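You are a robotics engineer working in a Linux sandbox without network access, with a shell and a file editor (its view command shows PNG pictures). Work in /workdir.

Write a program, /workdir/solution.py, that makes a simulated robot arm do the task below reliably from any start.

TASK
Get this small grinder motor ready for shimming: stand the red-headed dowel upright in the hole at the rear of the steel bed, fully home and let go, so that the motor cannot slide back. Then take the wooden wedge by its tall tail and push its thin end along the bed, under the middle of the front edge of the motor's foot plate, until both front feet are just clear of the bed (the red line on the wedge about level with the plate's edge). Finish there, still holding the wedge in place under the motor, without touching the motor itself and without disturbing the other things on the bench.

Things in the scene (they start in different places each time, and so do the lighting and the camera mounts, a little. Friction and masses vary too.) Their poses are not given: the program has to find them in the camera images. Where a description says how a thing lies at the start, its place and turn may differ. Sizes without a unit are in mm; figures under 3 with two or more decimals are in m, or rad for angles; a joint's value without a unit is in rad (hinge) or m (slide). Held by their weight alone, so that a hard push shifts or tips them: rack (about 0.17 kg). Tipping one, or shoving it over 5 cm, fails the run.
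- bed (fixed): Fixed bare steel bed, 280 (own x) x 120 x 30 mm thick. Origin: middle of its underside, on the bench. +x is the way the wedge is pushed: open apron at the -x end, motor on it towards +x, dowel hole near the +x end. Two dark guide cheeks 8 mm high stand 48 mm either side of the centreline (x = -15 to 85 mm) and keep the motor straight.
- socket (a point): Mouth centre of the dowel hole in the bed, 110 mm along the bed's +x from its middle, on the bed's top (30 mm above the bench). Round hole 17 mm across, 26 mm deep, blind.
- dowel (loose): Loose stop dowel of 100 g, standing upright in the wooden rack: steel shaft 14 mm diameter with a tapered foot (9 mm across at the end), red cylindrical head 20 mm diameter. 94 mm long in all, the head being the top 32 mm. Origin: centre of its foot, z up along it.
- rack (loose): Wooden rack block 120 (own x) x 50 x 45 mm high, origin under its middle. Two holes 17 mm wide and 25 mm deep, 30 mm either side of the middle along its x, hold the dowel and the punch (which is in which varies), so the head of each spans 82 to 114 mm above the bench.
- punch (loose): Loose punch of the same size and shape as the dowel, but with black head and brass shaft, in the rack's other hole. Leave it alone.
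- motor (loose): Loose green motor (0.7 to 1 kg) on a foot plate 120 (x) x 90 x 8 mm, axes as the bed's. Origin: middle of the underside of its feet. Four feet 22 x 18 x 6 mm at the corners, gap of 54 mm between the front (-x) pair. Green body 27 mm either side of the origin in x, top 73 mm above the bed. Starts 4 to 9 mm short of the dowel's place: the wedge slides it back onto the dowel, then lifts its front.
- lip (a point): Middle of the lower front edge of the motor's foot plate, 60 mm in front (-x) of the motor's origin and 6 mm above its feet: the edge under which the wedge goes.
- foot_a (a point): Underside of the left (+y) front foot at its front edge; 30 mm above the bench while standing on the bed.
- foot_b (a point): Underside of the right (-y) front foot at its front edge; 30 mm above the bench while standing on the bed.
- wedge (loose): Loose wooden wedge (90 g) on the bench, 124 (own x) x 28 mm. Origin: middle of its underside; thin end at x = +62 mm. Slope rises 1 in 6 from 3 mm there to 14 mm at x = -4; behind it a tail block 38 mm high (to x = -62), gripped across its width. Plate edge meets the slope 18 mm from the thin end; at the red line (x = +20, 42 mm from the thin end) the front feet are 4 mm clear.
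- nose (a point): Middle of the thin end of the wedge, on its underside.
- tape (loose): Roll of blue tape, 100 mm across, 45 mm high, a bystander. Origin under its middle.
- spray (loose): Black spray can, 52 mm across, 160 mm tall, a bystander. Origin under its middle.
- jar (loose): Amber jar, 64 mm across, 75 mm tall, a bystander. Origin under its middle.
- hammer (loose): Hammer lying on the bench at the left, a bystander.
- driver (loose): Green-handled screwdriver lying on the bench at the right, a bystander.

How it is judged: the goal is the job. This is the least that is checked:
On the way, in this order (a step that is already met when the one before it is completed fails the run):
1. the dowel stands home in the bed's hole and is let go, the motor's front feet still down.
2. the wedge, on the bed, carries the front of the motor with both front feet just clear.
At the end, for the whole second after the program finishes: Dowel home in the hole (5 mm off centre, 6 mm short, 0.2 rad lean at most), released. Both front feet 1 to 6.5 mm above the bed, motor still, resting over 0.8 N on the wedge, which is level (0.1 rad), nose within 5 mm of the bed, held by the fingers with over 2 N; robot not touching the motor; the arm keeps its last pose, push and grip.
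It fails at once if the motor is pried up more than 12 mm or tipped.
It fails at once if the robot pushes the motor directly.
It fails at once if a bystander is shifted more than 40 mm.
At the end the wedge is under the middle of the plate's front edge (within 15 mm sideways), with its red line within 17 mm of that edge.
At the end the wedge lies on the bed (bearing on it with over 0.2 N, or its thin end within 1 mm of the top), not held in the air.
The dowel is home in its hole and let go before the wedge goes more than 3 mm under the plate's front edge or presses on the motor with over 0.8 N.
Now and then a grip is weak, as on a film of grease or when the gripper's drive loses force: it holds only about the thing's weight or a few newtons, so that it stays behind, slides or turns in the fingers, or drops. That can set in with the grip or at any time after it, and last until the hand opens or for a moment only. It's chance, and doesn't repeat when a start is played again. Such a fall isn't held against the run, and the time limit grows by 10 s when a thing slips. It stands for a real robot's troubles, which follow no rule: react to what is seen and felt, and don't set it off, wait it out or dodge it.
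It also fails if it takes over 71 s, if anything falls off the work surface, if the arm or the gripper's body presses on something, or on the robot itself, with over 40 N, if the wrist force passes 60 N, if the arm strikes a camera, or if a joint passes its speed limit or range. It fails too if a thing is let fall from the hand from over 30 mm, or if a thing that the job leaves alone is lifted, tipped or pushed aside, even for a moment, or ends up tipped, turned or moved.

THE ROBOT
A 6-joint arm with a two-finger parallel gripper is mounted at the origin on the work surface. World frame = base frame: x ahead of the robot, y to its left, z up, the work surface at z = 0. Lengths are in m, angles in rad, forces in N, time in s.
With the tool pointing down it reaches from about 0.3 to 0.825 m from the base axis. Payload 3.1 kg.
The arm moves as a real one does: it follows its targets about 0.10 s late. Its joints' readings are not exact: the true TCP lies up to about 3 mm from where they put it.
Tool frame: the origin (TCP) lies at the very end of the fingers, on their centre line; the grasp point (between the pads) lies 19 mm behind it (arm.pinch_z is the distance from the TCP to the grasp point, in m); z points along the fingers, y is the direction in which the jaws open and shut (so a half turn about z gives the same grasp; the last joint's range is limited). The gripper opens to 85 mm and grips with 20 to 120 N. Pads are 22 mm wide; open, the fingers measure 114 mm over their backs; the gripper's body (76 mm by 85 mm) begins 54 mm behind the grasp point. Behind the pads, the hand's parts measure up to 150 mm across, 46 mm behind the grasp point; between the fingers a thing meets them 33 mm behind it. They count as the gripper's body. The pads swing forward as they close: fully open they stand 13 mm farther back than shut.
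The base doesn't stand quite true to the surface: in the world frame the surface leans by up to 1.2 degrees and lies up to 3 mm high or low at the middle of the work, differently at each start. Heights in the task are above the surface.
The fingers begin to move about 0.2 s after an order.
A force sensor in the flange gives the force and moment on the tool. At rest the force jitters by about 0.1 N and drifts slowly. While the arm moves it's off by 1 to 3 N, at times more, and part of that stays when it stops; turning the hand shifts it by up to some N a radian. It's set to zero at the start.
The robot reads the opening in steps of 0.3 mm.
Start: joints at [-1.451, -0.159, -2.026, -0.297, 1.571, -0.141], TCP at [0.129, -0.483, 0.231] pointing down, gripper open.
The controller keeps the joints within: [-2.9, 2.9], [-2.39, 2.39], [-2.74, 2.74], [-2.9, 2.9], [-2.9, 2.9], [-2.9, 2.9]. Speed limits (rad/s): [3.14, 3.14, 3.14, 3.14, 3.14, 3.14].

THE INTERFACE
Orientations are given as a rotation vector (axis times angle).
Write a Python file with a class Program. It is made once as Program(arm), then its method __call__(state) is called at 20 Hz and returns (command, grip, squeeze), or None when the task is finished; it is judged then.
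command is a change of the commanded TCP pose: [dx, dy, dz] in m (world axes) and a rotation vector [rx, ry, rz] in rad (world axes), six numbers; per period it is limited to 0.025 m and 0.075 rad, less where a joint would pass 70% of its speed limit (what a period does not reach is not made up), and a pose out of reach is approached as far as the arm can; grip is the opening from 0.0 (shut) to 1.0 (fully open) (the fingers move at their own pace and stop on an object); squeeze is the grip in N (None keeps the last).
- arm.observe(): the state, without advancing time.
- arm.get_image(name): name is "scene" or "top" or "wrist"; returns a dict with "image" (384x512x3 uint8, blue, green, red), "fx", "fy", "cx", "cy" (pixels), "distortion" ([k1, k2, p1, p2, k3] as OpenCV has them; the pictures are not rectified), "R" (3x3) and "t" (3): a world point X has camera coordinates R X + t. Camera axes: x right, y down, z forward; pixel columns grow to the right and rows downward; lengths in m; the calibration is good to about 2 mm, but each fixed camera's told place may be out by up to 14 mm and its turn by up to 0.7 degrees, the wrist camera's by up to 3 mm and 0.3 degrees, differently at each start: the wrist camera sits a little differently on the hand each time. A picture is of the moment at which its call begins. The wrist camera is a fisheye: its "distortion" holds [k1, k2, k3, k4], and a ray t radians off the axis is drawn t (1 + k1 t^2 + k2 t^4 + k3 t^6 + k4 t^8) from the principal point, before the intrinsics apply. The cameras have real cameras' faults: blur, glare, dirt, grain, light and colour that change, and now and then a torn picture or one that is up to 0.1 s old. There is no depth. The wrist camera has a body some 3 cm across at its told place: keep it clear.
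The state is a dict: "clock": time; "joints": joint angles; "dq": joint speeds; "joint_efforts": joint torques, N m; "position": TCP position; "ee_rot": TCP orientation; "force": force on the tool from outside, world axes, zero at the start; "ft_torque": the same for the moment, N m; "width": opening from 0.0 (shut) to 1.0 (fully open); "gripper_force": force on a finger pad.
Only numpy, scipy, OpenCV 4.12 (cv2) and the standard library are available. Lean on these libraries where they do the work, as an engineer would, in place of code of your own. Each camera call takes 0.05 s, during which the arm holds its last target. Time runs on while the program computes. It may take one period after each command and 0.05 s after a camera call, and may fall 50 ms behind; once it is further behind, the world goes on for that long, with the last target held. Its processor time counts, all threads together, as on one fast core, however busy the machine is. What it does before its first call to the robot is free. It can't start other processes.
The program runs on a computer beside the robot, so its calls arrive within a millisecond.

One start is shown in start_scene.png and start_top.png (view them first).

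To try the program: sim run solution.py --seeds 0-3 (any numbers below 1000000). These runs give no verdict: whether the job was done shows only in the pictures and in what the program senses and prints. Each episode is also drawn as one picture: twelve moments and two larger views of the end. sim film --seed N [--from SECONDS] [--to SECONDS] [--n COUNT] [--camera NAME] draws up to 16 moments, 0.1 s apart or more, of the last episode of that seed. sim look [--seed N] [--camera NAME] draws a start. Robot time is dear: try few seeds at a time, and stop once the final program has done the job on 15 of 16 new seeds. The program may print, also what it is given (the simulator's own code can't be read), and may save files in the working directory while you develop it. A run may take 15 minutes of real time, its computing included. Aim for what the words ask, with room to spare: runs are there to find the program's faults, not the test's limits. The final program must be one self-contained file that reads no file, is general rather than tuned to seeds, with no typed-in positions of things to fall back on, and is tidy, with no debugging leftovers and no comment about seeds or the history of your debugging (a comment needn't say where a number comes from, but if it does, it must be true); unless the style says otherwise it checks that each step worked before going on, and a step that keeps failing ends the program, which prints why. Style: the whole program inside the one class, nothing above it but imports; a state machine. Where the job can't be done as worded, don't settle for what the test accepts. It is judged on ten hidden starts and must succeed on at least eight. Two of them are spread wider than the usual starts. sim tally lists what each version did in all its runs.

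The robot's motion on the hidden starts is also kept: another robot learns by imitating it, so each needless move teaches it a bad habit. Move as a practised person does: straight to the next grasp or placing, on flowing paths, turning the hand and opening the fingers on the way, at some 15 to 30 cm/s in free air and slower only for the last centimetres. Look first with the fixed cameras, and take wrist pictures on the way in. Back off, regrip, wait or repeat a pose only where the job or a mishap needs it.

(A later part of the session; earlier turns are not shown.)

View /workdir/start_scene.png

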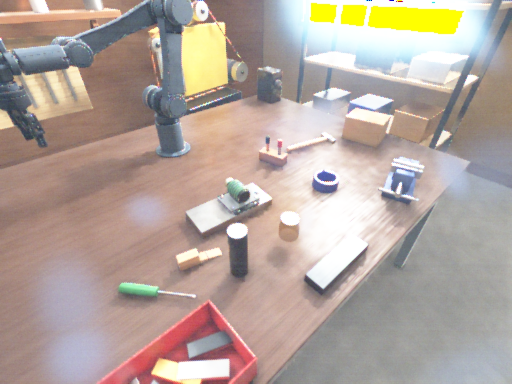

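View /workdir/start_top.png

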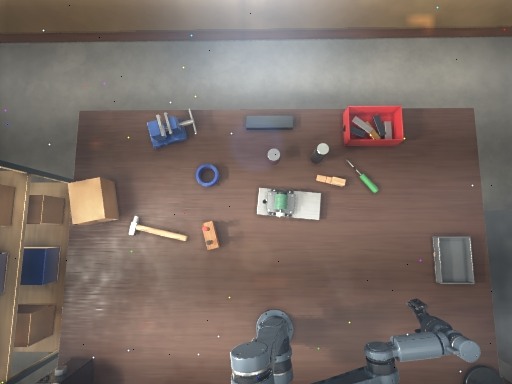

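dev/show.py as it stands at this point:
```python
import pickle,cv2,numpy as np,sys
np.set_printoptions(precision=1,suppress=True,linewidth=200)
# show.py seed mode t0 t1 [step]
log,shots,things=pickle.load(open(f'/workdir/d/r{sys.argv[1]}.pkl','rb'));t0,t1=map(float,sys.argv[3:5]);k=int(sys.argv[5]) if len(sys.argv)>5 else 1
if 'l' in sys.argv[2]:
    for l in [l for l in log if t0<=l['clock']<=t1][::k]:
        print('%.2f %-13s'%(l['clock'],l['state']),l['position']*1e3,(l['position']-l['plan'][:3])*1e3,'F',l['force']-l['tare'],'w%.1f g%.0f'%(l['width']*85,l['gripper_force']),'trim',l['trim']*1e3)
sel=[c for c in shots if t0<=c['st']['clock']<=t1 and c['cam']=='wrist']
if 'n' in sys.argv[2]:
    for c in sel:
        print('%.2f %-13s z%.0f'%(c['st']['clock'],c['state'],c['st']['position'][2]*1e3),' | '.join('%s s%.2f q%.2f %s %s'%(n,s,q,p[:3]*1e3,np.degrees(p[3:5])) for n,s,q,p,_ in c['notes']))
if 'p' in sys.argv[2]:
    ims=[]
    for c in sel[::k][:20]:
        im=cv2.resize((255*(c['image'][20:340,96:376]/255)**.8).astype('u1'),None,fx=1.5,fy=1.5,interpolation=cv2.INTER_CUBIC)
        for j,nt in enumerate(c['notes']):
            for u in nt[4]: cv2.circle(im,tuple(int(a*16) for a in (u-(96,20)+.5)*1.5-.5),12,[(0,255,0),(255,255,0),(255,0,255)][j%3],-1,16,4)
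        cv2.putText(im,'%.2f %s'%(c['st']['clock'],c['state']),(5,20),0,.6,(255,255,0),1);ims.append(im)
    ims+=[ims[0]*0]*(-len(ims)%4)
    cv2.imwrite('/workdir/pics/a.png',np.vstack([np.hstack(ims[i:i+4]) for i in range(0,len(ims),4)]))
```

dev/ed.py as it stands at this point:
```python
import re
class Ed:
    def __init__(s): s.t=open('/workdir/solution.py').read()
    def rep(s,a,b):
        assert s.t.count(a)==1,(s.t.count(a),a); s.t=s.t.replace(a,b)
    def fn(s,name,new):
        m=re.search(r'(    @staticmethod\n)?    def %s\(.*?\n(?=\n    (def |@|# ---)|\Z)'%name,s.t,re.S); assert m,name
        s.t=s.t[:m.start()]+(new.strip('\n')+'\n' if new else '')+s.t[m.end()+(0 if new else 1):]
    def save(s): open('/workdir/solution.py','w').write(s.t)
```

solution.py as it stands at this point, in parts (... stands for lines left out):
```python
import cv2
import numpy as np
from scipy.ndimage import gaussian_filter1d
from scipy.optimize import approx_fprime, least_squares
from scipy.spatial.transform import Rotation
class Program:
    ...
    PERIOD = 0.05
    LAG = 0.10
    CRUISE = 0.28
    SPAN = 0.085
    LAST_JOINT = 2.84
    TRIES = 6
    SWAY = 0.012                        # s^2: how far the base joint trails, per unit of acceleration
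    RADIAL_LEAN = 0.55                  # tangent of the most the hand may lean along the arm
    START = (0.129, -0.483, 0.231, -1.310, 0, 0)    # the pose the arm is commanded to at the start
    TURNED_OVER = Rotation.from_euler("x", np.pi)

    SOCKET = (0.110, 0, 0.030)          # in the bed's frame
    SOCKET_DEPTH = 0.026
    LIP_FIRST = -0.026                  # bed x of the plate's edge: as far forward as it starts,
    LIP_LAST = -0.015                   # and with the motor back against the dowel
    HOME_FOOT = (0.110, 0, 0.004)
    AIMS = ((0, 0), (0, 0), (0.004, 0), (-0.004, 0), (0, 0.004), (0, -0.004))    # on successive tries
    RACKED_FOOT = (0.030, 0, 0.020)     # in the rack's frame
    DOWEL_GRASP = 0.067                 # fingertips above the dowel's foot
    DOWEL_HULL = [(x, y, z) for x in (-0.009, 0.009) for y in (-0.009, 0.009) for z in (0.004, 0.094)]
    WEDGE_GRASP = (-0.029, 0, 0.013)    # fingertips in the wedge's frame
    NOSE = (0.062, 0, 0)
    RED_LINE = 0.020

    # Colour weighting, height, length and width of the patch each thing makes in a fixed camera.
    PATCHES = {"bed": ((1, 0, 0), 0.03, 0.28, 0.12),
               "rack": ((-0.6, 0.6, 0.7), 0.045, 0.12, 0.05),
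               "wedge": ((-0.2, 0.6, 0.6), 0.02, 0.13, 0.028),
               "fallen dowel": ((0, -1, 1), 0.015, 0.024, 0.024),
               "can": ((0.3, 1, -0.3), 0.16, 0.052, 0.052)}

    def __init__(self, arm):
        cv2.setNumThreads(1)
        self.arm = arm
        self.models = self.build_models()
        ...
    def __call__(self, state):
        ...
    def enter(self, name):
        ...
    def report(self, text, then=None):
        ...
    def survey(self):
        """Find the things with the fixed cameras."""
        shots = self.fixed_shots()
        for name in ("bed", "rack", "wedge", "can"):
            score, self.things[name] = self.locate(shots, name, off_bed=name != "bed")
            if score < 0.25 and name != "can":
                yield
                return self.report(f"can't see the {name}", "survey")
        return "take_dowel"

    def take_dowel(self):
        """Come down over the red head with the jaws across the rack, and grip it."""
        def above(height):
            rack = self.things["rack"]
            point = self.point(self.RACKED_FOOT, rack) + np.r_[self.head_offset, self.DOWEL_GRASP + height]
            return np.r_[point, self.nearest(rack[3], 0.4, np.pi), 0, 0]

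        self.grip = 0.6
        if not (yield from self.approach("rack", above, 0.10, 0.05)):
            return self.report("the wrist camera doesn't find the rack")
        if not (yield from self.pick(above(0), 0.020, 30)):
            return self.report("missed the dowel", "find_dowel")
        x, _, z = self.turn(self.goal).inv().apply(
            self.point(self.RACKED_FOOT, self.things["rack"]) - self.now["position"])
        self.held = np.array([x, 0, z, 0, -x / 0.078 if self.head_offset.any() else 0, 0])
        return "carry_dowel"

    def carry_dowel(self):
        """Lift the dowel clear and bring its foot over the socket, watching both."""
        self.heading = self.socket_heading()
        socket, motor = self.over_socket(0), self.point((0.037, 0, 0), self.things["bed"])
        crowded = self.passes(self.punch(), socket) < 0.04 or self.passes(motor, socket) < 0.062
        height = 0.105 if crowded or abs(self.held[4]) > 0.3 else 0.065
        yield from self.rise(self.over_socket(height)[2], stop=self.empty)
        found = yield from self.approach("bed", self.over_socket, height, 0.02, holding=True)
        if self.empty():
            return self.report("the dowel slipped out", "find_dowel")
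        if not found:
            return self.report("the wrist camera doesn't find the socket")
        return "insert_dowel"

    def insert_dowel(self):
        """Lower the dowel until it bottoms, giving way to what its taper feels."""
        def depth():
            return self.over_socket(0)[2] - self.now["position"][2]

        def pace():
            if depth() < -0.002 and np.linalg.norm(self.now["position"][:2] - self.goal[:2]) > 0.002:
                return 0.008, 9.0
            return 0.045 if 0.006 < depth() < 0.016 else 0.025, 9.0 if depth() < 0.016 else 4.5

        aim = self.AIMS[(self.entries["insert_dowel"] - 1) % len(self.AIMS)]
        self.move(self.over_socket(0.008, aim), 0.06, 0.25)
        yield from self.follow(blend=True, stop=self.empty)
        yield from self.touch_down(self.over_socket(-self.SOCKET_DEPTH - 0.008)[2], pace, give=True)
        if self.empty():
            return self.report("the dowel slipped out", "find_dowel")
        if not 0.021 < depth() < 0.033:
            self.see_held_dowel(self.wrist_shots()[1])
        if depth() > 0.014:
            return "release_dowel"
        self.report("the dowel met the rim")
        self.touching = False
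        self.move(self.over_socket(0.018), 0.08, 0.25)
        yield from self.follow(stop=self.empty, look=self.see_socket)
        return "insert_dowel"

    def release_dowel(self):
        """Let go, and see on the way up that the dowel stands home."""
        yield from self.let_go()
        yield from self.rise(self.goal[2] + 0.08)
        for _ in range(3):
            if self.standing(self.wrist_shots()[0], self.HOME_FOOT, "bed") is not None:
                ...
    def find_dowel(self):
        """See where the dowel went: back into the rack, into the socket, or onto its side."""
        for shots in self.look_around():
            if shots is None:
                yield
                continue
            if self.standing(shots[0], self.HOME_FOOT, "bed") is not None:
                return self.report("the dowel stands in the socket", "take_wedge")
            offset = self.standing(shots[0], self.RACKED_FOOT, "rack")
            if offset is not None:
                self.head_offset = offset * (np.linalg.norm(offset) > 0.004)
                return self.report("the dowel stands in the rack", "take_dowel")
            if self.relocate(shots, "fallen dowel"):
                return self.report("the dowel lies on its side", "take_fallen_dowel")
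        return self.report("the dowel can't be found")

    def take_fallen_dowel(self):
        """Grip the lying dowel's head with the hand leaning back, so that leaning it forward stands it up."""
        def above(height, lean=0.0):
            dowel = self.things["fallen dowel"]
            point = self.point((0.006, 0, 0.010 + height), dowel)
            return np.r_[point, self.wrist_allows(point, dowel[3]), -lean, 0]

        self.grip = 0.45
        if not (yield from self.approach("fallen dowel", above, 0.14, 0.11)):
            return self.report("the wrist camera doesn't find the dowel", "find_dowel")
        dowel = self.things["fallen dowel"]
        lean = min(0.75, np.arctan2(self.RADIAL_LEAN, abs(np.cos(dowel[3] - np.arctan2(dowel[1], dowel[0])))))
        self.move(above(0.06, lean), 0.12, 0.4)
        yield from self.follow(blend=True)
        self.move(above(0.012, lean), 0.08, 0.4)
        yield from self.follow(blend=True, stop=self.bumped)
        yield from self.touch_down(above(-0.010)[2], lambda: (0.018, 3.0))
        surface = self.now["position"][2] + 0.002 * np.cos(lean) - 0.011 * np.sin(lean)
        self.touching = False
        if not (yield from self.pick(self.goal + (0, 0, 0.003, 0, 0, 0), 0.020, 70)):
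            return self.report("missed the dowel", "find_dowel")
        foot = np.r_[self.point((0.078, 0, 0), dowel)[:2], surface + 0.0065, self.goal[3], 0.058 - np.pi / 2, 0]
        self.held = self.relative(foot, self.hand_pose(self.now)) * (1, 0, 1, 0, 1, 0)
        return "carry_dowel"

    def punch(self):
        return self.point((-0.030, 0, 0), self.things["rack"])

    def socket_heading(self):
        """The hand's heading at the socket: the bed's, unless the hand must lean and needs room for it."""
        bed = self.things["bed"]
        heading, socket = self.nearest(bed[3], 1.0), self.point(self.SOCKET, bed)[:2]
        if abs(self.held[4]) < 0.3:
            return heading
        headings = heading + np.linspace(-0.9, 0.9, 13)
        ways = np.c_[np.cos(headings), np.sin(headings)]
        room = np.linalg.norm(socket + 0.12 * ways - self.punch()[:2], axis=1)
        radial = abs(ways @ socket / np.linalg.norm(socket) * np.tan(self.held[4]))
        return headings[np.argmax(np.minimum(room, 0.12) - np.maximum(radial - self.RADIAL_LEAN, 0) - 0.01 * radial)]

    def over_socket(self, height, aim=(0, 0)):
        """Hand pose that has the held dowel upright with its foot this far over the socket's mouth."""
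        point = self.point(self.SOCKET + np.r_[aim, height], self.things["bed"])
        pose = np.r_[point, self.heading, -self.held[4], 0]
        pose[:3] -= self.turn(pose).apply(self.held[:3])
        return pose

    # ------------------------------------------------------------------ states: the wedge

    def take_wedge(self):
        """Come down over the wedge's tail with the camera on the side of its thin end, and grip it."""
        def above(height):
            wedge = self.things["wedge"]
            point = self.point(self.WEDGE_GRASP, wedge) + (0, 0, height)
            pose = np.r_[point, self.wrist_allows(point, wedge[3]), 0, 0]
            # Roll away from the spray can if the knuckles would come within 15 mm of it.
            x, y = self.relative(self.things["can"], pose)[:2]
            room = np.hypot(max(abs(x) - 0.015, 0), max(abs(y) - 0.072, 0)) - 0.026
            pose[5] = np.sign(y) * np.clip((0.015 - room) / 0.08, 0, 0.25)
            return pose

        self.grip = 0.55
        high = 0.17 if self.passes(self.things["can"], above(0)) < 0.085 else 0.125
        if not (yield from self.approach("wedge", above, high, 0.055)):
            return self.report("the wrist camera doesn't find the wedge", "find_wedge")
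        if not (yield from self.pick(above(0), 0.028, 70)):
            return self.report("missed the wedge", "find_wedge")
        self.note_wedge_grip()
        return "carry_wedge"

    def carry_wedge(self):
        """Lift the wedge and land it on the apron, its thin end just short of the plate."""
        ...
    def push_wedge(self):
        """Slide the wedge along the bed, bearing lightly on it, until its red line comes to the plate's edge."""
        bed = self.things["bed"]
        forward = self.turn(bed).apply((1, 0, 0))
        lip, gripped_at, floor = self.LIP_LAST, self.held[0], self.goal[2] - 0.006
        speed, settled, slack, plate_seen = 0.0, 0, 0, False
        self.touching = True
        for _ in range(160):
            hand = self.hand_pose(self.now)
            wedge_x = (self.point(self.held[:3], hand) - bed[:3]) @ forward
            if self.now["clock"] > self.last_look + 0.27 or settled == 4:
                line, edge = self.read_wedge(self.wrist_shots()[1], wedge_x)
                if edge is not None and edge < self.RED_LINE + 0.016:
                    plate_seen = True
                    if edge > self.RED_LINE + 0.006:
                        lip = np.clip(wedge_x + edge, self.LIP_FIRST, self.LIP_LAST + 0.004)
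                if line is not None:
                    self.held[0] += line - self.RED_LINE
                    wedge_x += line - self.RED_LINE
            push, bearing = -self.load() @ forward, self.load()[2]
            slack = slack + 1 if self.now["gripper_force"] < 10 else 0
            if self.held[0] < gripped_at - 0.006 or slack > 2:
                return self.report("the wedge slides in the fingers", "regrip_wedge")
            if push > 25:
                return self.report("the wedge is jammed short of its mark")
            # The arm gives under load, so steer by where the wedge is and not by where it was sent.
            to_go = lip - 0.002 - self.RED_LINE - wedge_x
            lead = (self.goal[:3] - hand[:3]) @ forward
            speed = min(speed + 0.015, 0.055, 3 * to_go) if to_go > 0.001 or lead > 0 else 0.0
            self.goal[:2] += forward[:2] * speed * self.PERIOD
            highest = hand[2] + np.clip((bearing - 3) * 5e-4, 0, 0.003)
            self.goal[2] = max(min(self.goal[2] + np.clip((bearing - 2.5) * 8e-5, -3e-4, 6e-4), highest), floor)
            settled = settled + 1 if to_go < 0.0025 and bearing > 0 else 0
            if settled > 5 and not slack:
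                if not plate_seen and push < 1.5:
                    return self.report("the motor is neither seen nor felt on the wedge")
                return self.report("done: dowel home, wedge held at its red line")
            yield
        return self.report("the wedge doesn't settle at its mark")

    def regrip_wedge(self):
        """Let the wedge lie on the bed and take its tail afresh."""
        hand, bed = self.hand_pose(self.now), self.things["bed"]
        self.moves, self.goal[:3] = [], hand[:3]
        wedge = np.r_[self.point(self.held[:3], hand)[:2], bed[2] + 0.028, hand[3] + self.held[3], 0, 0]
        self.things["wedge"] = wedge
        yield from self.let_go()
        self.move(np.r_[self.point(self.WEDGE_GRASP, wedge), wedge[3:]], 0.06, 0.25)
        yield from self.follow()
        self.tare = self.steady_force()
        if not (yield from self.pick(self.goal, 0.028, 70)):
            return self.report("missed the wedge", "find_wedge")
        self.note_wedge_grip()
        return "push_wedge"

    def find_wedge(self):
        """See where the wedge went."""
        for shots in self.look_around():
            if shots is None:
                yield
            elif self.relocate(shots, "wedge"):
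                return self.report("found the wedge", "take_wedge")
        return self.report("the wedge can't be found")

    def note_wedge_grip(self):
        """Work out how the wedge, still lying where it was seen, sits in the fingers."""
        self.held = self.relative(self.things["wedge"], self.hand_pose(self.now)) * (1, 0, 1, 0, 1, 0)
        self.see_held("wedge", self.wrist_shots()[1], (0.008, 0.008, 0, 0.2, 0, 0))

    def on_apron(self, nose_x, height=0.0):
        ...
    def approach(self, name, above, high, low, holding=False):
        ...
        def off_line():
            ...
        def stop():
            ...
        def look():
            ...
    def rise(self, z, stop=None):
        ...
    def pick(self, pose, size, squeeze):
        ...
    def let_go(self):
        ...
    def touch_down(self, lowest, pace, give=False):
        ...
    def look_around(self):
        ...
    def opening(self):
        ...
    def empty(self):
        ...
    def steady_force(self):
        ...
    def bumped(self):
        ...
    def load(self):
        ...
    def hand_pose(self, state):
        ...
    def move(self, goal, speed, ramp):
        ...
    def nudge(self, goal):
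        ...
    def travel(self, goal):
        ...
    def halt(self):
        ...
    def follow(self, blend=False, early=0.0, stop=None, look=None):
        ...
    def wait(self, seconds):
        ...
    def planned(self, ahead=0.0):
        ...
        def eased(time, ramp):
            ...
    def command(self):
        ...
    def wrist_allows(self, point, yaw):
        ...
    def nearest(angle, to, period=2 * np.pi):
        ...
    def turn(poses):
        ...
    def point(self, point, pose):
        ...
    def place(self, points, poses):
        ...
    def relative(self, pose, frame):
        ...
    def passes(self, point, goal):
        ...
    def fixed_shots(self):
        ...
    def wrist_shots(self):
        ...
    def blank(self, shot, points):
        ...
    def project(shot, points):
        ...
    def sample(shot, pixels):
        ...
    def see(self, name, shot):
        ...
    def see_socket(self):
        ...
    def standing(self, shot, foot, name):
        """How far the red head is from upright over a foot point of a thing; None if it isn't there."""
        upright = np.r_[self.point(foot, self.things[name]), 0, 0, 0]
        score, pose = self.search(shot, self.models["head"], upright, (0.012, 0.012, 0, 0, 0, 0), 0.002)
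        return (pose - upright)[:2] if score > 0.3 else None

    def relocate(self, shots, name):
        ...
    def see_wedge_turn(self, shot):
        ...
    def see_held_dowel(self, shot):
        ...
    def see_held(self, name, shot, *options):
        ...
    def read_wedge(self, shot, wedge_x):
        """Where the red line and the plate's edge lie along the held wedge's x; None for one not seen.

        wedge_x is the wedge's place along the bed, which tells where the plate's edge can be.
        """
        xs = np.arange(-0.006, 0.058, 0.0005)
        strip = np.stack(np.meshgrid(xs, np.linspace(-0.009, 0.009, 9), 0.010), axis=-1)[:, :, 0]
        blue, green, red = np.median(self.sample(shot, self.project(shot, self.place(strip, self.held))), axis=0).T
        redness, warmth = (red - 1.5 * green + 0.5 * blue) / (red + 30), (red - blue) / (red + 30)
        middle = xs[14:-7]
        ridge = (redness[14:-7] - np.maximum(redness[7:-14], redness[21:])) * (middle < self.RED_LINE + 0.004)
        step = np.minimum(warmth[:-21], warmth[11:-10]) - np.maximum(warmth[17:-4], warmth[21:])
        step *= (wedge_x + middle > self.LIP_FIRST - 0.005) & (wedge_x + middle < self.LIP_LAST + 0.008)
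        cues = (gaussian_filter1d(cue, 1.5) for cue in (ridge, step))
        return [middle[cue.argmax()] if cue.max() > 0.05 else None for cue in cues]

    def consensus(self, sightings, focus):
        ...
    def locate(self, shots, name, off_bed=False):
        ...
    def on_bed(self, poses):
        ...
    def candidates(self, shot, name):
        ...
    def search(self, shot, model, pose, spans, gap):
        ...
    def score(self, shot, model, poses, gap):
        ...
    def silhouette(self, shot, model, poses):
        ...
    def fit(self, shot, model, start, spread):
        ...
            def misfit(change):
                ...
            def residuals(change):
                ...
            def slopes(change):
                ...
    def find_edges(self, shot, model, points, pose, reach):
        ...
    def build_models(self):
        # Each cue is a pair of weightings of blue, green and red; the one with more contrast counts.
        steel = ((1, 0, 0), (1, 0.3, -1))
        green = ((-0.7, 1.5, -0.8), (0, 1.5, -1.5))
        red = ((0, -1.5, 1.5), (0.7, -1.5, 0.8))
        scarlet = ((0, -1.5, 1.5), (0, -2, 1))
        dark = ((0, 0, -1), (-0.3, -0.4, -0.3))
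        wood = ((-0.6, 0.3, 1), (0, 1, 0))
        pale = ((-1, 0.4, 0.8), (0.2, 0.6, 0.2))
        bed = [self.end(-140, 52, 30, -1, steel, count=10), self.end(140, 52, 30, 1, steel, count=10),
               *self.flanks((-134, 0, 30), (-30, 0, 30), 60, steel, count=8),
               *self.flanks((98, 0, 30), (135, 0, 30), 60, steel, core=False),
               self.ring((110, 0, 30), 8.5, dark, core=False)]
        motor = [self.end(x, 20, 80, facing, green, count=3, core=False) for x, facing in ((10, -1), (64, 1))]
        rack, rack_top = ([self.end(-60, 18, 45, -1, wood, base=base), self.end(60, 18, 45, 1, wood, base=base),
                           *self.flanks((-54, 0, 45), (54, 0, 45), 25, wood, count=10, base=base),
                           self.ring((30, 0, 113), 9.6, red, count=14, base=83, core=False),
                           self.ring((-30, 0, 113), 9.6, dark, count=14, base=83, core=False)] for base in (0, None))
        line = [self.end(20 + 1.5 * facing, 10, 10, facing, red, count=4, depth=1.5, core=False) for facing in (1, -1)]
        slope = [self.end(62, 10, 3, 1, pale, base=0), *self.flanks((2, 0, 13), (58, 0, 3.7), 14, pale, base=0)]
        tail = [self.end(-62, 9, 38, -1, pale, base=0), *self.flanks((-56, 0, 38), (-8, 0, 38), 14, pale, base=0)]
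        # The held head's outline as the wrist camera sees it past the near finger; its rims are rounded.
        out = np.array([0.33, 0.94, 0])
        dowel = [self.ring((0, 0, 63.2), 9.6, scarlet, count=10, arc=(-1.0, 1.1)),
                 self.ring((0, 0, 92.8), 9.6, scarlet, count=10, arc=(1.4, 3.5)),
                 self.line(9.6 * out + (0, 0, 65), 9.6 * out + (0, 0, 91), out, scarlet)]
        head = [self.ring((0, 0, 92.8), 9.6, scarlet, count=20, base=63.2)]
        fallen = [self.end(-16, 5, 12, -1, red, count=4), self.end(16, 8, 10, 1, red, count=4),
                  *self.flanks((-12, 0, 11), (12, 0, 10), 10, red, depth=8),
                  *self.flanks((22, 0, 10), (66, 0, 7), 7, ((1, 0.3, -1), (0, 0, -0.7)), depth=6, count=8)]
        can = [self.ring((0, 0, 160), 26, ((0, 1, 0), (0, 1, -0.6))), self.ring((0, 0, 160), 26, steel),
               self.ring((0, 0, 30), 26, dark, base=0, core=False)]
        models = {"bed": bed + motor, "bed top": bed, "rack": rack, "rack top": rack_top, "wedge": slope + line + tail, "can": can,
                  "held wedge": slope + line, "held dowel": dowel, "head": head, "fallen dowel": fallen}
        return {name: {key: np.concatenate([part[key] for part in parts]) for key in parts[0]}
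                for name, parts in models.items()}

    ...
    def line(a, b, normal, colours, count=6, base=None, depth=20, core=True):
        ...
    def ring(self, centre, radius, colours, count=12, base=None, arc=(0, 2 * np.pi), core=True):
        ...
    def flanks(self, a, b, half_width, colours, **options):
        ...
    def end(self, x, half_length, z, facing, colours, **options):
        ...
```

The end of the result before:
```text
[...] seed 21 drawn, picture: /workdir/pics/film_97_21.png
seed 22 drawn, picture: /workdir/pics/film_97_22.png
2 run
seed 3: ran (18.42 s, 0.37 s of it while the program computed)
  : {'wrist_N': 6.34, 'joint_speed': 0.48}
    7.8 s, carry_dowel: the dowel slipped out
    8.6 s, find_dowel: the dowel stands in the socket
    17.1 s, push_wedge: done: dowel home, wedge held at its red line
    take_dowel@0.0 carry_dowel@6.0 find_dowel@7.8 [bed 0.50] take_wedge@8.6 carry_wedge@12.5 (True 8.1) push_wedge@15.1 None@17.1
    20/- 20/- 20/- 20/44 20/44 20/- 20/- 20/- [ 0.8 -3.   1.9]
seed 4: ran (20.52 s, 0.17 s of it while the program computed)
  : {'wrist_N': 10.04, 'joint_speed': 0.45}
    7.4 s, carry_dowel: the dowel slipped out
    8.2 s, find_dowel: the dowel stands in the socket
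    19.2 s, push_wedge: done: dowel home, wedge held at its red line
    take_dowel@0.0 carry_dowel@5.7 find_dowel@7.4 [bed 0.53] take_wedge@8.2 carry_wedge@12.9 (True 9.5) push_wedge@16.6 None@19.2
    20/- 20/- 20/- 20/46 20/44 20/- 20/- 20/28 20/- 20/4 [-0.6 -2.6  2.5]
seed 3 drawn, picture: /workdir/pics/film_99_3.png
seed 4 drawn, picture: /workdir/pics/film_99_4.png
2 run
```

```bash
cd /workdir; python3 dev/show.py 22 p 7.5 8.2; cp pics/a.png pics/b.png; python3 dev/show.py 21 p 25.7 31; python3 dev/show.py 21 n 24 31;python3 dev/show.py 21 l 25.7 31 2; python3 - <<'E'
import pickle,cv2,numpy as np
ims=[[c for c in pickle.load(open(f'/workdir/d/r{s}.pkl','rb'))[1] if c['state']=='find_dowel'][0]['image'] for s in (22,3,4)]
cv2.imwrite('/workdir/pics/b.png',np.hstack(ims))
E
```

View /workdir/pics/b.png

View /workdir/pics/a.png

```text
24.90 push_wedge    z46 
25.20 push_wedge    z46 
25.50 push_wedge    z45 
25.80 push_wedge    z45 
26.10 push_wedge    z45 
27.70 regrip_wedge  z42 held wedge s0.39 q0.36 [ 39.3   0.5 -13.3] [-2.7 -0. ]
28.00 push_wedge    z42 
29.55 regrip_wedge  z42 held wedge s0.32 q0.58 [ 32.8   0.7 -13.2] [ 0. -0.]
29.85 push_wedge    z42 
30.15 push_wedge    z42 
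30.45 push_wedge    z42 
25.70 push_wedge    [ 587.5 -165.3   45.3] [-2.3 -7.4  0. ] F [ 0.  -1.7  2.7] w26.8 g71 trim [ 0.   0.1 -0. ]
25.80 push_wedge    [ 588.9 -159.7   45.2] [-2.2 -7.2  0. ] F [ 0.  -1.3  3. ] w26.8 g71 trim [ 0.  0. -0.]
25.95 push_wedge    [ 589.8 -156.4   45.6] [-2.8 -9.2  0.1] F [-0.9 -2.9  4.5] w26.8 g71 trim [ 0.  0. -0.]
26.05 push_wedge    [ 591.1 -151.    45.6] [-2.8 -9.2 -0.3] F [-0.4 -2.9  4.2] w26.8 g71 trim [ 0.  0. -0.]
26.20 push_wedge    [ 593.6 -140.9   45.4] [-1.6 -4.   0.5] F [-0.2 -0.3  1.4] w30.5 g0 trim [ 0.  0. -0.]
26.30 regrip_wedge  [ 594.5 -137.    45.4] [0.6 1.6 0.4] F [ 0.  -0.2  1. ] w30.5 g0 trim [ 0.  0. -0.]
26.40 regrip_wedge  [ 593.9 -135.1   44.3] [-0.   3.5 -0.8] F [ 0.4 -0.5  0.7] w30.5 g0 trim [ 0.  0. -0.]
26.50 regrip_wedge  [ 593.7 -135.5   44.2] [-0.2  3.2 -0.8] F [-0.1 -0.2  0.5] w36.5 g0 trim [ 0.  -0.2  0. ]
26.60 regrip_wedge  [ 593.7 -136.4   44.5] [ 0.1  2.7 -0.1] F [0.4 0.1 1.3] w46.6 g0 trim [ 0.  -0.4  0.1]
26.70 regrip_wedge  [ 593.6 -138.6   44.7] [0.5 1.7 1.2] F [-0.2  0.   0.5] w46.9 g0 trim [ 0.1 -0.4  0.1]
26.80 regrip_wedge  [ 593.3 -140.8   44.9] [0.8 0.6 2.4] F [0.6 0.  1.3] w46.9 g0 trim [ 0.  -0.2  0. ]
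26.90 regrip_wedge  [ 592.7 -143.    44.7] [ 0.3 -1.2  2.6] F [-0.3 -0.3  0.8] w46.9 g0 trim [ 0.1  0.1 -0.1]
27.00 regrip_wedge  [ 592.8 -142.5   44.6] [ 0.5 -0.6  2.6] F [0.2 0.6 0.9] w46.9 g0 trim [ 0.   0.2 -0.4]
27.10 regrip_wedge  [ 592.8 -142.7   44.7] [ 0.5 -0.9  2.6] F [ 0.  -0.   0.2] w46.9 g0 trim [-0.1  0.2 -0.6]
27.20 regrip_wedge  [ 592.9 -142.7   44.6] [ 0.6 -0.9  2.5] F [-0.1 -0.3  0.4] w46.9 g0 trim [-0.1  0.3 -0.7]
27.30 regrip_wedge  [ 592.6 -142.6   43.5] [ 0.3 -0.8  1.5] F [-0.1 -0.2  0. ] w46.9 g0 trim [-0.1  0.3 -0.8]
27.40 regrip_wedge  [ 592.5 -142.6   42.8] [ 0.2 -0.7  0.8] F [-0.1 -0.5  0.1] w46.9 g0 trim [-0.1  0.3 -0.7]
27.50 regrip_wedge  [ 592.  -142.4   42. ] [-0.3 -0.5 -0. ] F [-0.  -0.3  0.1] w40.8 g0 trim [-0.1  0.3 -0.6]
27.60 regrip_wedge  [ 592.2 -142.5   42.4] [-0.1 -0.6  0.3] F [ 1.  -1.3 -0. ] w26.8 g71 trim [-0.   0.3 -0.4]
27.70 push_wedge    [ 592.2 -142.6   42.3] [-0.2 -1.4  0.3] F [ 0.6 -1.4  2.8] w26.8 g71 trim [-0.   0.3 -0.4]
27.85 push_wedge    [ 592.3 -142.6   42.3] [-1.1 -4.8  0.2] F [ 0.2 -0.6  2.8] w26.8 g71 trim [-0.   0.2 -0.3]
27.95 push_wedge    [ 592.5 -141.3   42.3] [-1.8 -7.1  0.2] F [-0.8 -3.9  2.3] w26.8 g71 trim [-0.   0.2 -0.2]
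28.10 regrip_wedge  [ 593.7 -135.9   42.3] [ 0.8  3.5 -0. ] F [-0.2 -2.5  2.5] w26.8 g71 trim [-0.   0.1 -0.2]
28.20 regrip_wedge  [ 593.8 -135.9   42.2] [ 0.8  3.4 -0. ] F [-0.3  0.   2.7] w26.8 g71 trim [-0.   0.1 -0.1]
28.30 regrip_wedge  [ 592.9 -136.    41.2] [-0.1  3.3 -1.1] F [-0.2 -0.1 -1. ] w32.8 g0 trim [-0.   0.1 -0.1]
28.40 regrip_wedge  [ 592.9 -136.8   41.6] [ 0.   2.9 -0.7] F [-0.2 -0.   0.4] w46.3 g0 trim [-0.  -0.2  0. ]
28.50 regrip_wedge  [ 592.5 -139.2   41.8] [ 0.2  2.8 -0.5] F [-0.5 -0.3  0.1] w46.9 g0 trim [ 0.1 -0.3  0.1]
28.60 regrip_wedge  [ 591.3 -142.1   41.2] [-0.2  3.2 -0.9] F [ 0.3 -1.1 -0.2] w46.9 g0 trim [ 0.2 -0.1  0.2]
28.70 regrip_wedge  [ 591.  -143.1   41.2] [ 0.1  4.4 -0.9] F [ 0.1 -0.4 -0.4] w46.9 g0 trim [ 0.3 -0.1  0.2]
28.80 regrip_wedge  [ 590.8 -144.2   41.2] [-0.   3.7 -0.8] F [ 0.2  0.1 -0.6] w46.9 g0 trim [ 0.2 -0.3  0.3]
28.90 regrip_wedge  [ 590.3 -146.3   41.3] [-0.5  1.6 -0.7] F [ 0.2 -0.  -0.1] w46.9 g0 trim [ 0.2 -0.4  0.3]
29.00 regrip_wedge  [ 590.  -147.7   41.3] [-0.8  0.2 -0.7] F [-0.2 -0.1 -0.4] w46.9 g0 trim [ 0.3 -0.4  0.3]
29.10 regrip_wedge  [ 590.6 -148.1   41.9] [-0.2 -0.2 -0.1] F [-0.1 -0.3  0.2] w46.9 g0 trim [ 0.2 -0.3  0.3]
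29.20 regrip_wedge  [ 590.5 -148.2   41.8] [-0.3 -0.3 -0.2] F [-0.3 -0.2 -0.2] w46.9 g0 trim [ 0.2 -0.2  0.2]
29.30 regrip_wedge  [ 590.4 -148.2   41.8] [-0.4 -0.3 -0.2] F [ 0.  -0.5  0.2] w46.9 g0 trim [ 0.2 -0.1  0.2]
29.40 regrip_wedge  [ 590.5 -148.2   41.9] [-0.3 -0.3 -0.2] F [-0.3 -0.3 -0.3] w33.7 g0 trim [ 0.2 -0.1  0.2]
29.50 regrip_wedge  [ 590.8 -148.5   42.2] [-0.  -0.6  0.2] F [ 0.8 -0.3  0.1] w26.8 g71 trim [0.2 0.  0.1]
29.65 push_wedge    [ 590.7 -148.5   42.2] [-0.6 -2.8  0.5] F [-0.2 -0.5  0.5] w26.8 g70 trim [0.1 0.  0.1]
29.75 push_wedge    [ 590.7 -148.5   42.2] [-1.8 -7.2  0.7] F [-0.4 -2.1  0.9] w26.8 g70 trim [0.1 0.  0.1]
29.85 push_wedge    [ 591.4 -145.9   42.2] [-2.2 -8.7  1. ] F [-1.4 -2.7  0.7] w26.8 g70 trim [0.1 0.  0.1]
30.00 push_wedge    [ 592.7 -140.2   42.1] [-1.5 -5.2  1.3] F [-0.8 -3.  -0.2] w26.8 g70 trim [0.1 0.  0. ]
30.10 push_wedge    [ 593.7 -136.8   42.2] [-0.7 -3.1  2. ] F [-1.3 -2.5 -1.8] w26.8 g70 trim [0. 0. 0.]
30.25 push_wedge    [ 594.9 -134.5   42. ] [ 0.4 -1.3  2.1] F [-1.6 -2.9  2.4] w26.8 g70 trim [0. 0. 0.]
30.35 push_wedge    [ 595.3 -134.3   42. ] [ 0.7 -1.1  1.8] F [-1.8 -3.3  4.6] w26.8 g71 trim [0. 0. 0.]
30.45 push_wedge    [ 595.4 -134.2   42. ] [ 0.7 -1.2  1.4] F [-2.1 -3.8  5.1] w26.8 g71 trim [0. 0. 0.]
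```

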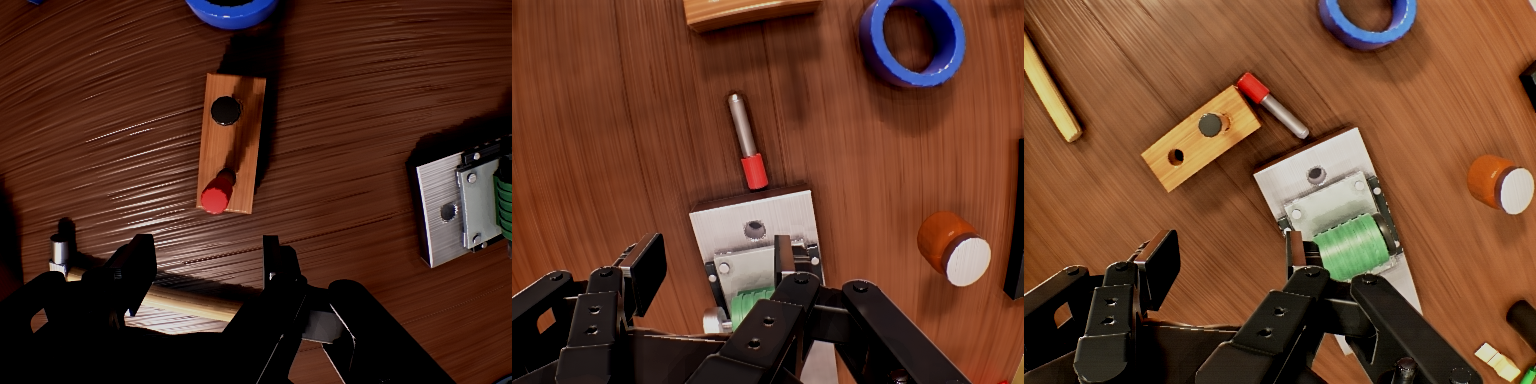

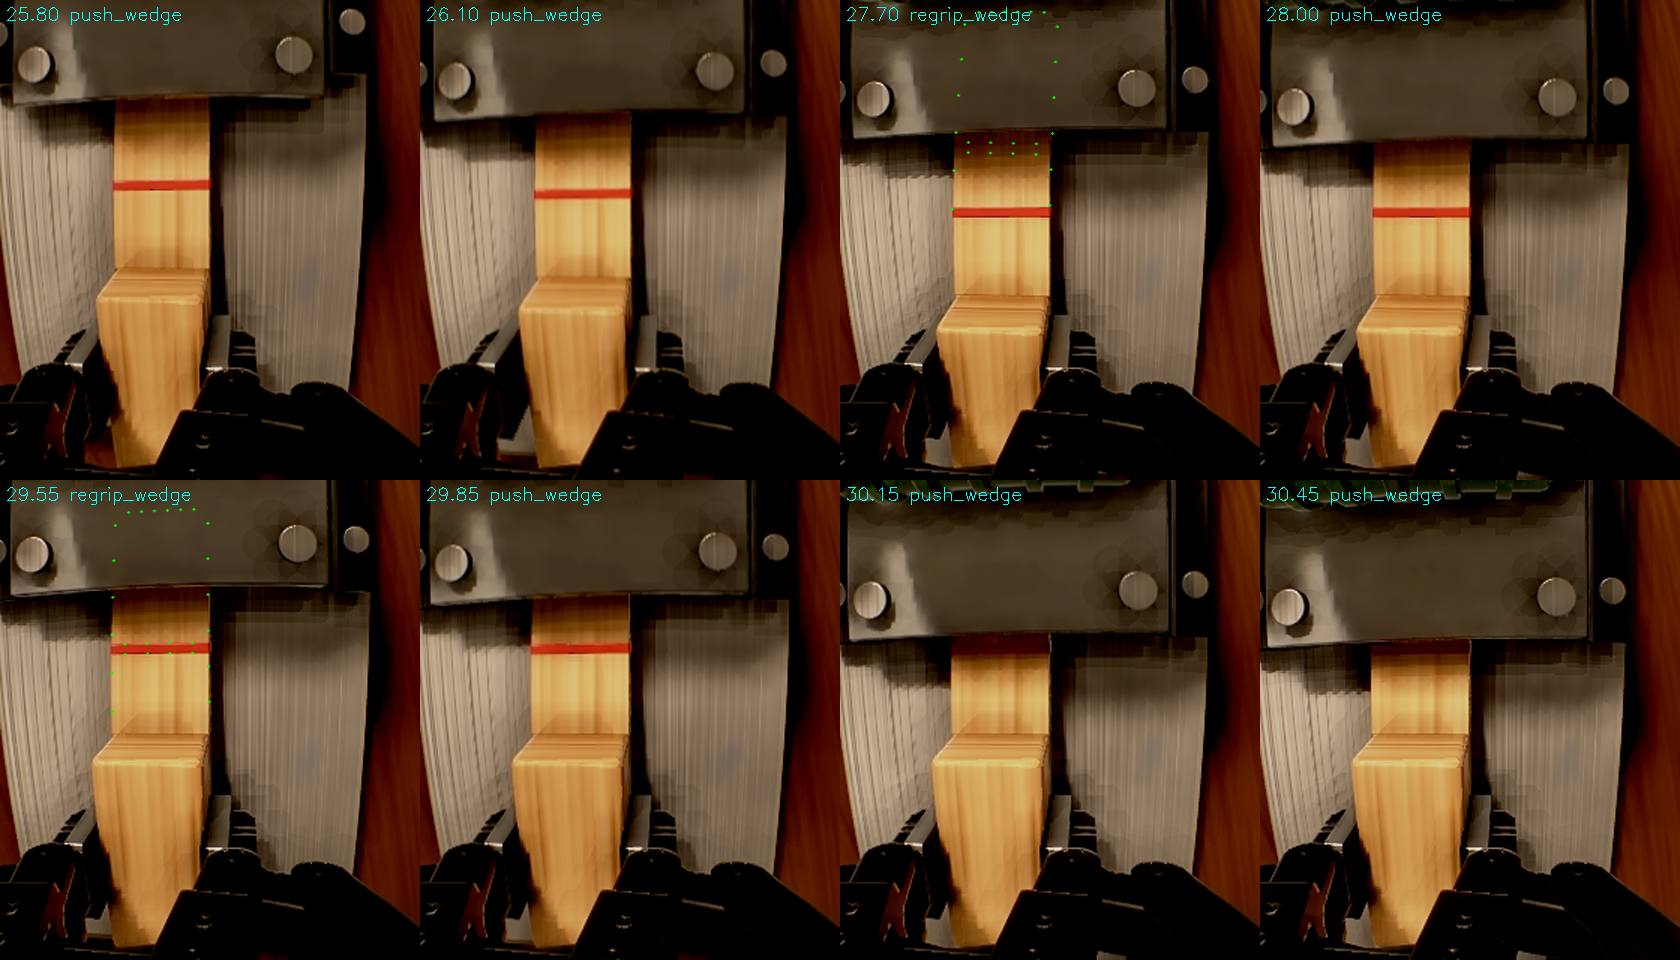

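```bash
cd /workdir; cat > dev/e6.py <<'E'
from ed import Ed
e=Ed()
e.fn('take_fallen_dowel','''
    def take_fallen_dowel(self):
        """Pick the lying dowel up from above, by the head or, if there is more room there, by the shaft."""
        def above(height):
            dowel = self.things["fallen dowel"]
            point = self.point((along, 0, height), dowel)
            return np.r_[point, self.wrist_allows(point, dowel[3]), 0, 0]

        along, self.grip = 0.0, 0.42
        if not (yield from self.approach("fallen dowel", above, 0.14, 0.115)):
            return self.report("the wrist camera doesn't find the dowel", "find_dowel")
        rooms = {along: self.room_beside(along) for along in (0.0, 0.032, 0.048)}
        along = max(rooms, key=lambda along: min(rooms[along], 0.006))
        if rooms[along] < -0.005:
            return self.report("the dowel lies where the fingers can't get at it")
        self.move(above(0.012), 0.11, 0.45)
        yield from self.follow(blend=True, stop=self.bumped)
        yield from self.touch_down(above(-0.012)[2], lambda: (0.018, 3.0))
        self.touching, size = False, 0.014 if along else 0.020
        if not (yield from self.pick(self.goal + (0, 0, 0.004, 0, 0, 0), size, 70)):
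            return self.report("missed the dowel", "find_dowel")
        self.held = np.array([-along, 0, -0.002, 0, 0, 0])
        return "right_dowel"

    def right_dowel(self):
        """Lay the dowel on the apron and take its head with the hand leaning back, to stand it up from there."""
        def over(height):
            pose = np.r_[spot + (0, 0, height), heading, 0, 0]
            return np.r_[self.point(-self.held[:3], pose), pose[3:]]

        lean, spot = 0.75, self.point((-0.118, 0, 0.03), self.things["bed"])
        heading = self.roomy_heading(spot, -lean)
        yield from self.rise(over(0.11)[2], stop=self.empty)
        self.travel(over(0.11))
        yield from self.follow(blend=True, stop=self.empty)
        self.move(over(0.008), 0.12, 0.6)
        yield from self.follow(blend=True, stop=self.empty)
        yield from self.touch_down(over(-0.008)[2], lambda: (0.018, 3.0))
        if self.empty():
            return self.report("the dowel slipped out", "find_dowel")
        lying = np.r_[spot[:2], self.now["position"][2] + self.held[2], heading, 0, 0]
        yield from self.let_go(0.38)
        self.move(np.r_[self.point((0.006, 0, 0.010), lying), heading, -lean, 0], 0.06, 0.4)
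        yield from self.follow()
        if not (yield from self.pick(self.goal, 0.020, 70)):
            return self.report("missed the dowel", "find_dowel")
        foot = np.r_[self.point((0.078, 0, 0.0064), lying), heading, 0.058 - np.pi / 2, 0]
        self.held = self.relative(foot, self.hand_pose(self.now)) * (1, 0, 1, 0, 1, 0)
        return "carry_dowel"

    def room_beside(self, along):
        """Least gap between the hand, gripping the lying dowel this far from its head, and things near it."""
        dowel, bed = self.things["fallen dowel"], self.things["bed"]
        fingers = [(along + x, y, 0) for x in (-0.011, 0.011) for y in (-0.03, 0.03)]
        body = [(along + x, y, 0) for x, width in ((-0.038, 0.03), (0, 0.068), (0.038, 0.03))
                for y in np.linspace(-width, width, 7)]
        rack, blocks = self.things["rack"], []
        blocks += [(fingers, rack, 0, 0.06, 0.025), (body, rack, -0.03, 0.009, 0.009),
                   (body, bed, 0.037, 0.027, 0.05), (body, self.things["can"], 0, 0.024, 0.024)]
        if dowel[2] < bed[2] + 0.015:
            blocks.append((fingers, bed, 0, 0.14, 0.06))
        gaps = []
        for points, pose, middle, *half in blocks:
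            local = self.turn(pose).inv().apply(self.place(points, dowel) - pose[:3])[:, :2]
            gaps.append((abs(local - (middle, 0)) - half).max(axis=1).min())
        return min(gaps)
''')
e.rep('''        rack, blocks = self.things["rack"], []
        blocks += [(fingers, rack, 0, 0.06, 0.025), (body, rack, -0.03, 0.009, 0.009),
                   (body, bed, 0.037, 0.027, 0.05), (body, self.things["can"], 0, 0.024, 0.024)]
''','''        # Part of the hand, and the block it could meet: frame, middle along x, half length, half width.
        blocks = [(fingers, rack, 0, 0.06, 0.025), (body, rack, -0.03, 0.009, 0.009),
                  (body, bed, 0.037, 0.027, 0.05), (body, can, 0, 0.024, 0.024)]
''')
e.rep('dowel, bed = self.things["fallen dowel"], self.things["bed"]','dowel, bed, rack, can = (self.things[name] for name in ("fallen dowel", "bed", "rack", "can"))')
e.fn('socket_heading','''
    def roomy_heading(self, point, lean):
        """The hand's heading at a point of the bed: the bed's own, unless the hand leans and needs room."""
        heading = self.nearest(self.things["bed"][3], 1.0)
        if abs(lean) < 0.3:
            return heading
        headings = heading + np.linspace(-0.75, 0.75, 11)
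        ways = np.sign(lean) * np.c_[np.cos(headings), np.sin(headings)]
        room = np.min([np.linalg.norm(point[:2] + 0.12 * ways - tall[:2], axis=1)
                       for tall in (self.punch(), self.things["can"])], axis=0)
        # Leaning far along the arm would put the wrist on the bench or out of reach.
        radial = abs(ways @ point[:2] / np.linalg.norm(point[:2]) * np.tan(lean))
        return headings[np.argmax(np.minimum(room, 0.12) - np.maximum(radial - 0.6, 0) - 0.01 * radial)]
''')
e.rep('self.socket_heading()','self.roomy_heading(self.point(self.SOCKET, self.things["bed"]), -self.held[4])')
e.rep('''    RADIAL_LEAN = 0.55                  # tangent of the most the hand may lean along the arm
''','')
e.fn('let_go','''
    def let_go(self, grip=0.55):
        self.grip = grip
        for _ in range(20):
            yield
            if self.opening() > self.gripped + 0.008:
                break
        self.touching = False
''')
e.fn('regrip_wedge','''
    def regrip_wedge(self):
        """Let the wedge lie on the bed and take its tail afresh."""
        self.moves, self.goal[:3] = [], self.now["position"]
        yield from self.let_go()
        hand, bed = self.hand_pose(self.now), self.things["bed"]
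        wedge = np.r_[self.point(self.held[:3], hand)[:2], bed[2] + 0.029, hand[3] + self.held[3], 0, 0]
        self.held = self.relative(wedge, hand)
        line, _ = self.read_wedge(self.wrist_shots()[1], 0.0)
        if line is not None:
            wedge[:3] = self.point((line - self.RED_LINE, 0, 0), wedge)
        self.move(np.r_[self.point(self.WEDGE_GRASP, wedge), wedge[3:]], 0.06, 0.25)
        yield from self.follow(early=0.1)
        self.tare = self.steady_force()
        if not (yield from self.pick(self.goal, 0.028, 70)):
            return self.report("missed the wedge", "find_wedge")
        self.held = self.relative(wedge, self.hand_pose(self.now))
        return "push_wedge"
''')
e.fn('note_wedge_grip','')
e.rep('''        self.note_wedge_grip()
''','''        self.held = self.relative(self.things["wedge"], self.hand_pose(self.now)) * (1, 0, 1, 0, 1, 0)
        self.see_held("wedge", self.wrist_shots()[1], (0.008, 0.008, 0, 0.2, 0, 0))
''')
e.rep('np.arange(-0.006, 0.058, 0.0005)','np.arange(-0.012, 0.058, 0.0005)')
e.rep('middle < self.RED_LINE + 0.004','middle < self.RED_LINE + 0.006')
e.rep('''                if not plate_seen and push < 1.5:
                    return self.report("the motor is neither seen nor felt on the wedge")''','''                if not plate_seen:
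                    return self.report("the wedge is at its mark, but the plate's edge isn't seen at the red line")''')
e.rep('''        score, pose = self.search(shot, self.models["head"], upright, (0.012, 0.012, 0, 0, 0, 0), 0.002)
        return (pose - upright)[:2] if score > 0.3 else None''','''        _, pose = self.search(shot, self.models["head"], upright, (0.012, 0.012, 0, 0, 0, 0), 0.002)
        quality, pose = self.fit(shot, self.models["head"], pose, (0.003, 0.003, 0.002, 0, 0, 0))
        return (pose - upright)[:2] if quality > 0.45 else None''')
e.rep('head = [self.ring((0, 0, 92.8), 9.6, scarlet,','head = [self.ring((0, 0, 92.8), 9.6, ((0.7, -1.4, 0.7), (0, -0.7, 0.7)),')
e.save()
E
cd dev; python3 e6.py; cd ..; cat > dev/st.py <<'E'
import pickle,cv2,numpy as np,sys,glob
sys.path.insert(0,'/workdir');import solution
class A:
    def observe(s): return s.c['st']
    def get_image(s,n): return dict(s.c)
class P(solution.Program):
    def fit(s,*a): r=solution.Program.fit(s,*a);s.q=r[0];return r
a=A();p=P(a);pos=[];neg=[]
for s in range(23):
    log,shots,p.things=pickle.load(open(f'd/r{s}.pkl','rb'))
    for c in shots:
        if c['cam']!='wrist':continue
        a.c=c;p.now=c['st'];w=p.wrist_shots()[0]
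        if c['state']=='release_dowel': p.standing(w,p.HOME_FOOT,'bed');pos.append(p.q)
        if c['state']=='take_dowel' and c['st']['position'][2]>.13: p.standing(w,p.RACKED_FOOT,'rack');q=p.q;p.standing(w,(-.03,0,.02),'rack');pos.append(-q);neg.append(p.q)
        if c['state'] in('find_dowel','carry_dowel'): p.standing(w,p.HOME_FOOT,'bed');neg.append(p.q)
        if c['state']=='find_dowel': print(s,p.locate([w],'fallen dowel'))
pos=np.array(pos);print(np.sort(pos[pos>0]).round(2),np.sort(-pos[pos<=0]).round(2),np.sort(neg)[-15:].round(2))
E
OMP_NUM_THREADS=1 python3 dev/st.py
```

```text
3 (np.float64(0.5759014010429382), array([0.57766667, 0.139     , 0.        , 1.76349541, 0.        ,
       0.        ]))
4 (np.float64(0.5907924791177115), array([0.59466667, 0.31866667, 0.        , 4.92731028, 0.        ,
       0.        ]))
21 (np.float64(0.38453207065661743), array([5.22333333e-01, 4.41333333e-01, 1.05700943e-03, 3.31937043e+00,
       0.00000000e+00, 0.00000000e+00]))
22 (np.float64(0.5578486144542694), array([0.54033333, 0.40466667, 0.        , 5.56445381, 0.        ,
       0.        ]))
[0.45 0.85 0.94 0.94 0.95 0.95 0.96 1.   1.   1.   1.   1.   1.   1.
 1.   1.   1.   1.   1.   1.  ] [0.58 0.59 0.6  0.62 0.66 0.75 0.75 0.77 0.8  0.81 0.82 0.83 0.83 0.85
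 0.85 0.85 0.88 0.89 0.9  0.9  0.9  0.9  0.95 0.95 0.95 0.95 0.95 0.95
 0.95 0.95 0.95 0.95 0.95 1.   1.   1.   1.   1.   1.   1.   1.   1.
 1.   1.   1.   1.   1.   1.   1.   1.   1.   1.   1.   1.   1.  ] [0.43 0.44 0.44 0.44 0.45 0.46 0.47 0.5  0.5  0.52 0.52 0.53 0.57 0.58
 0.81]
```

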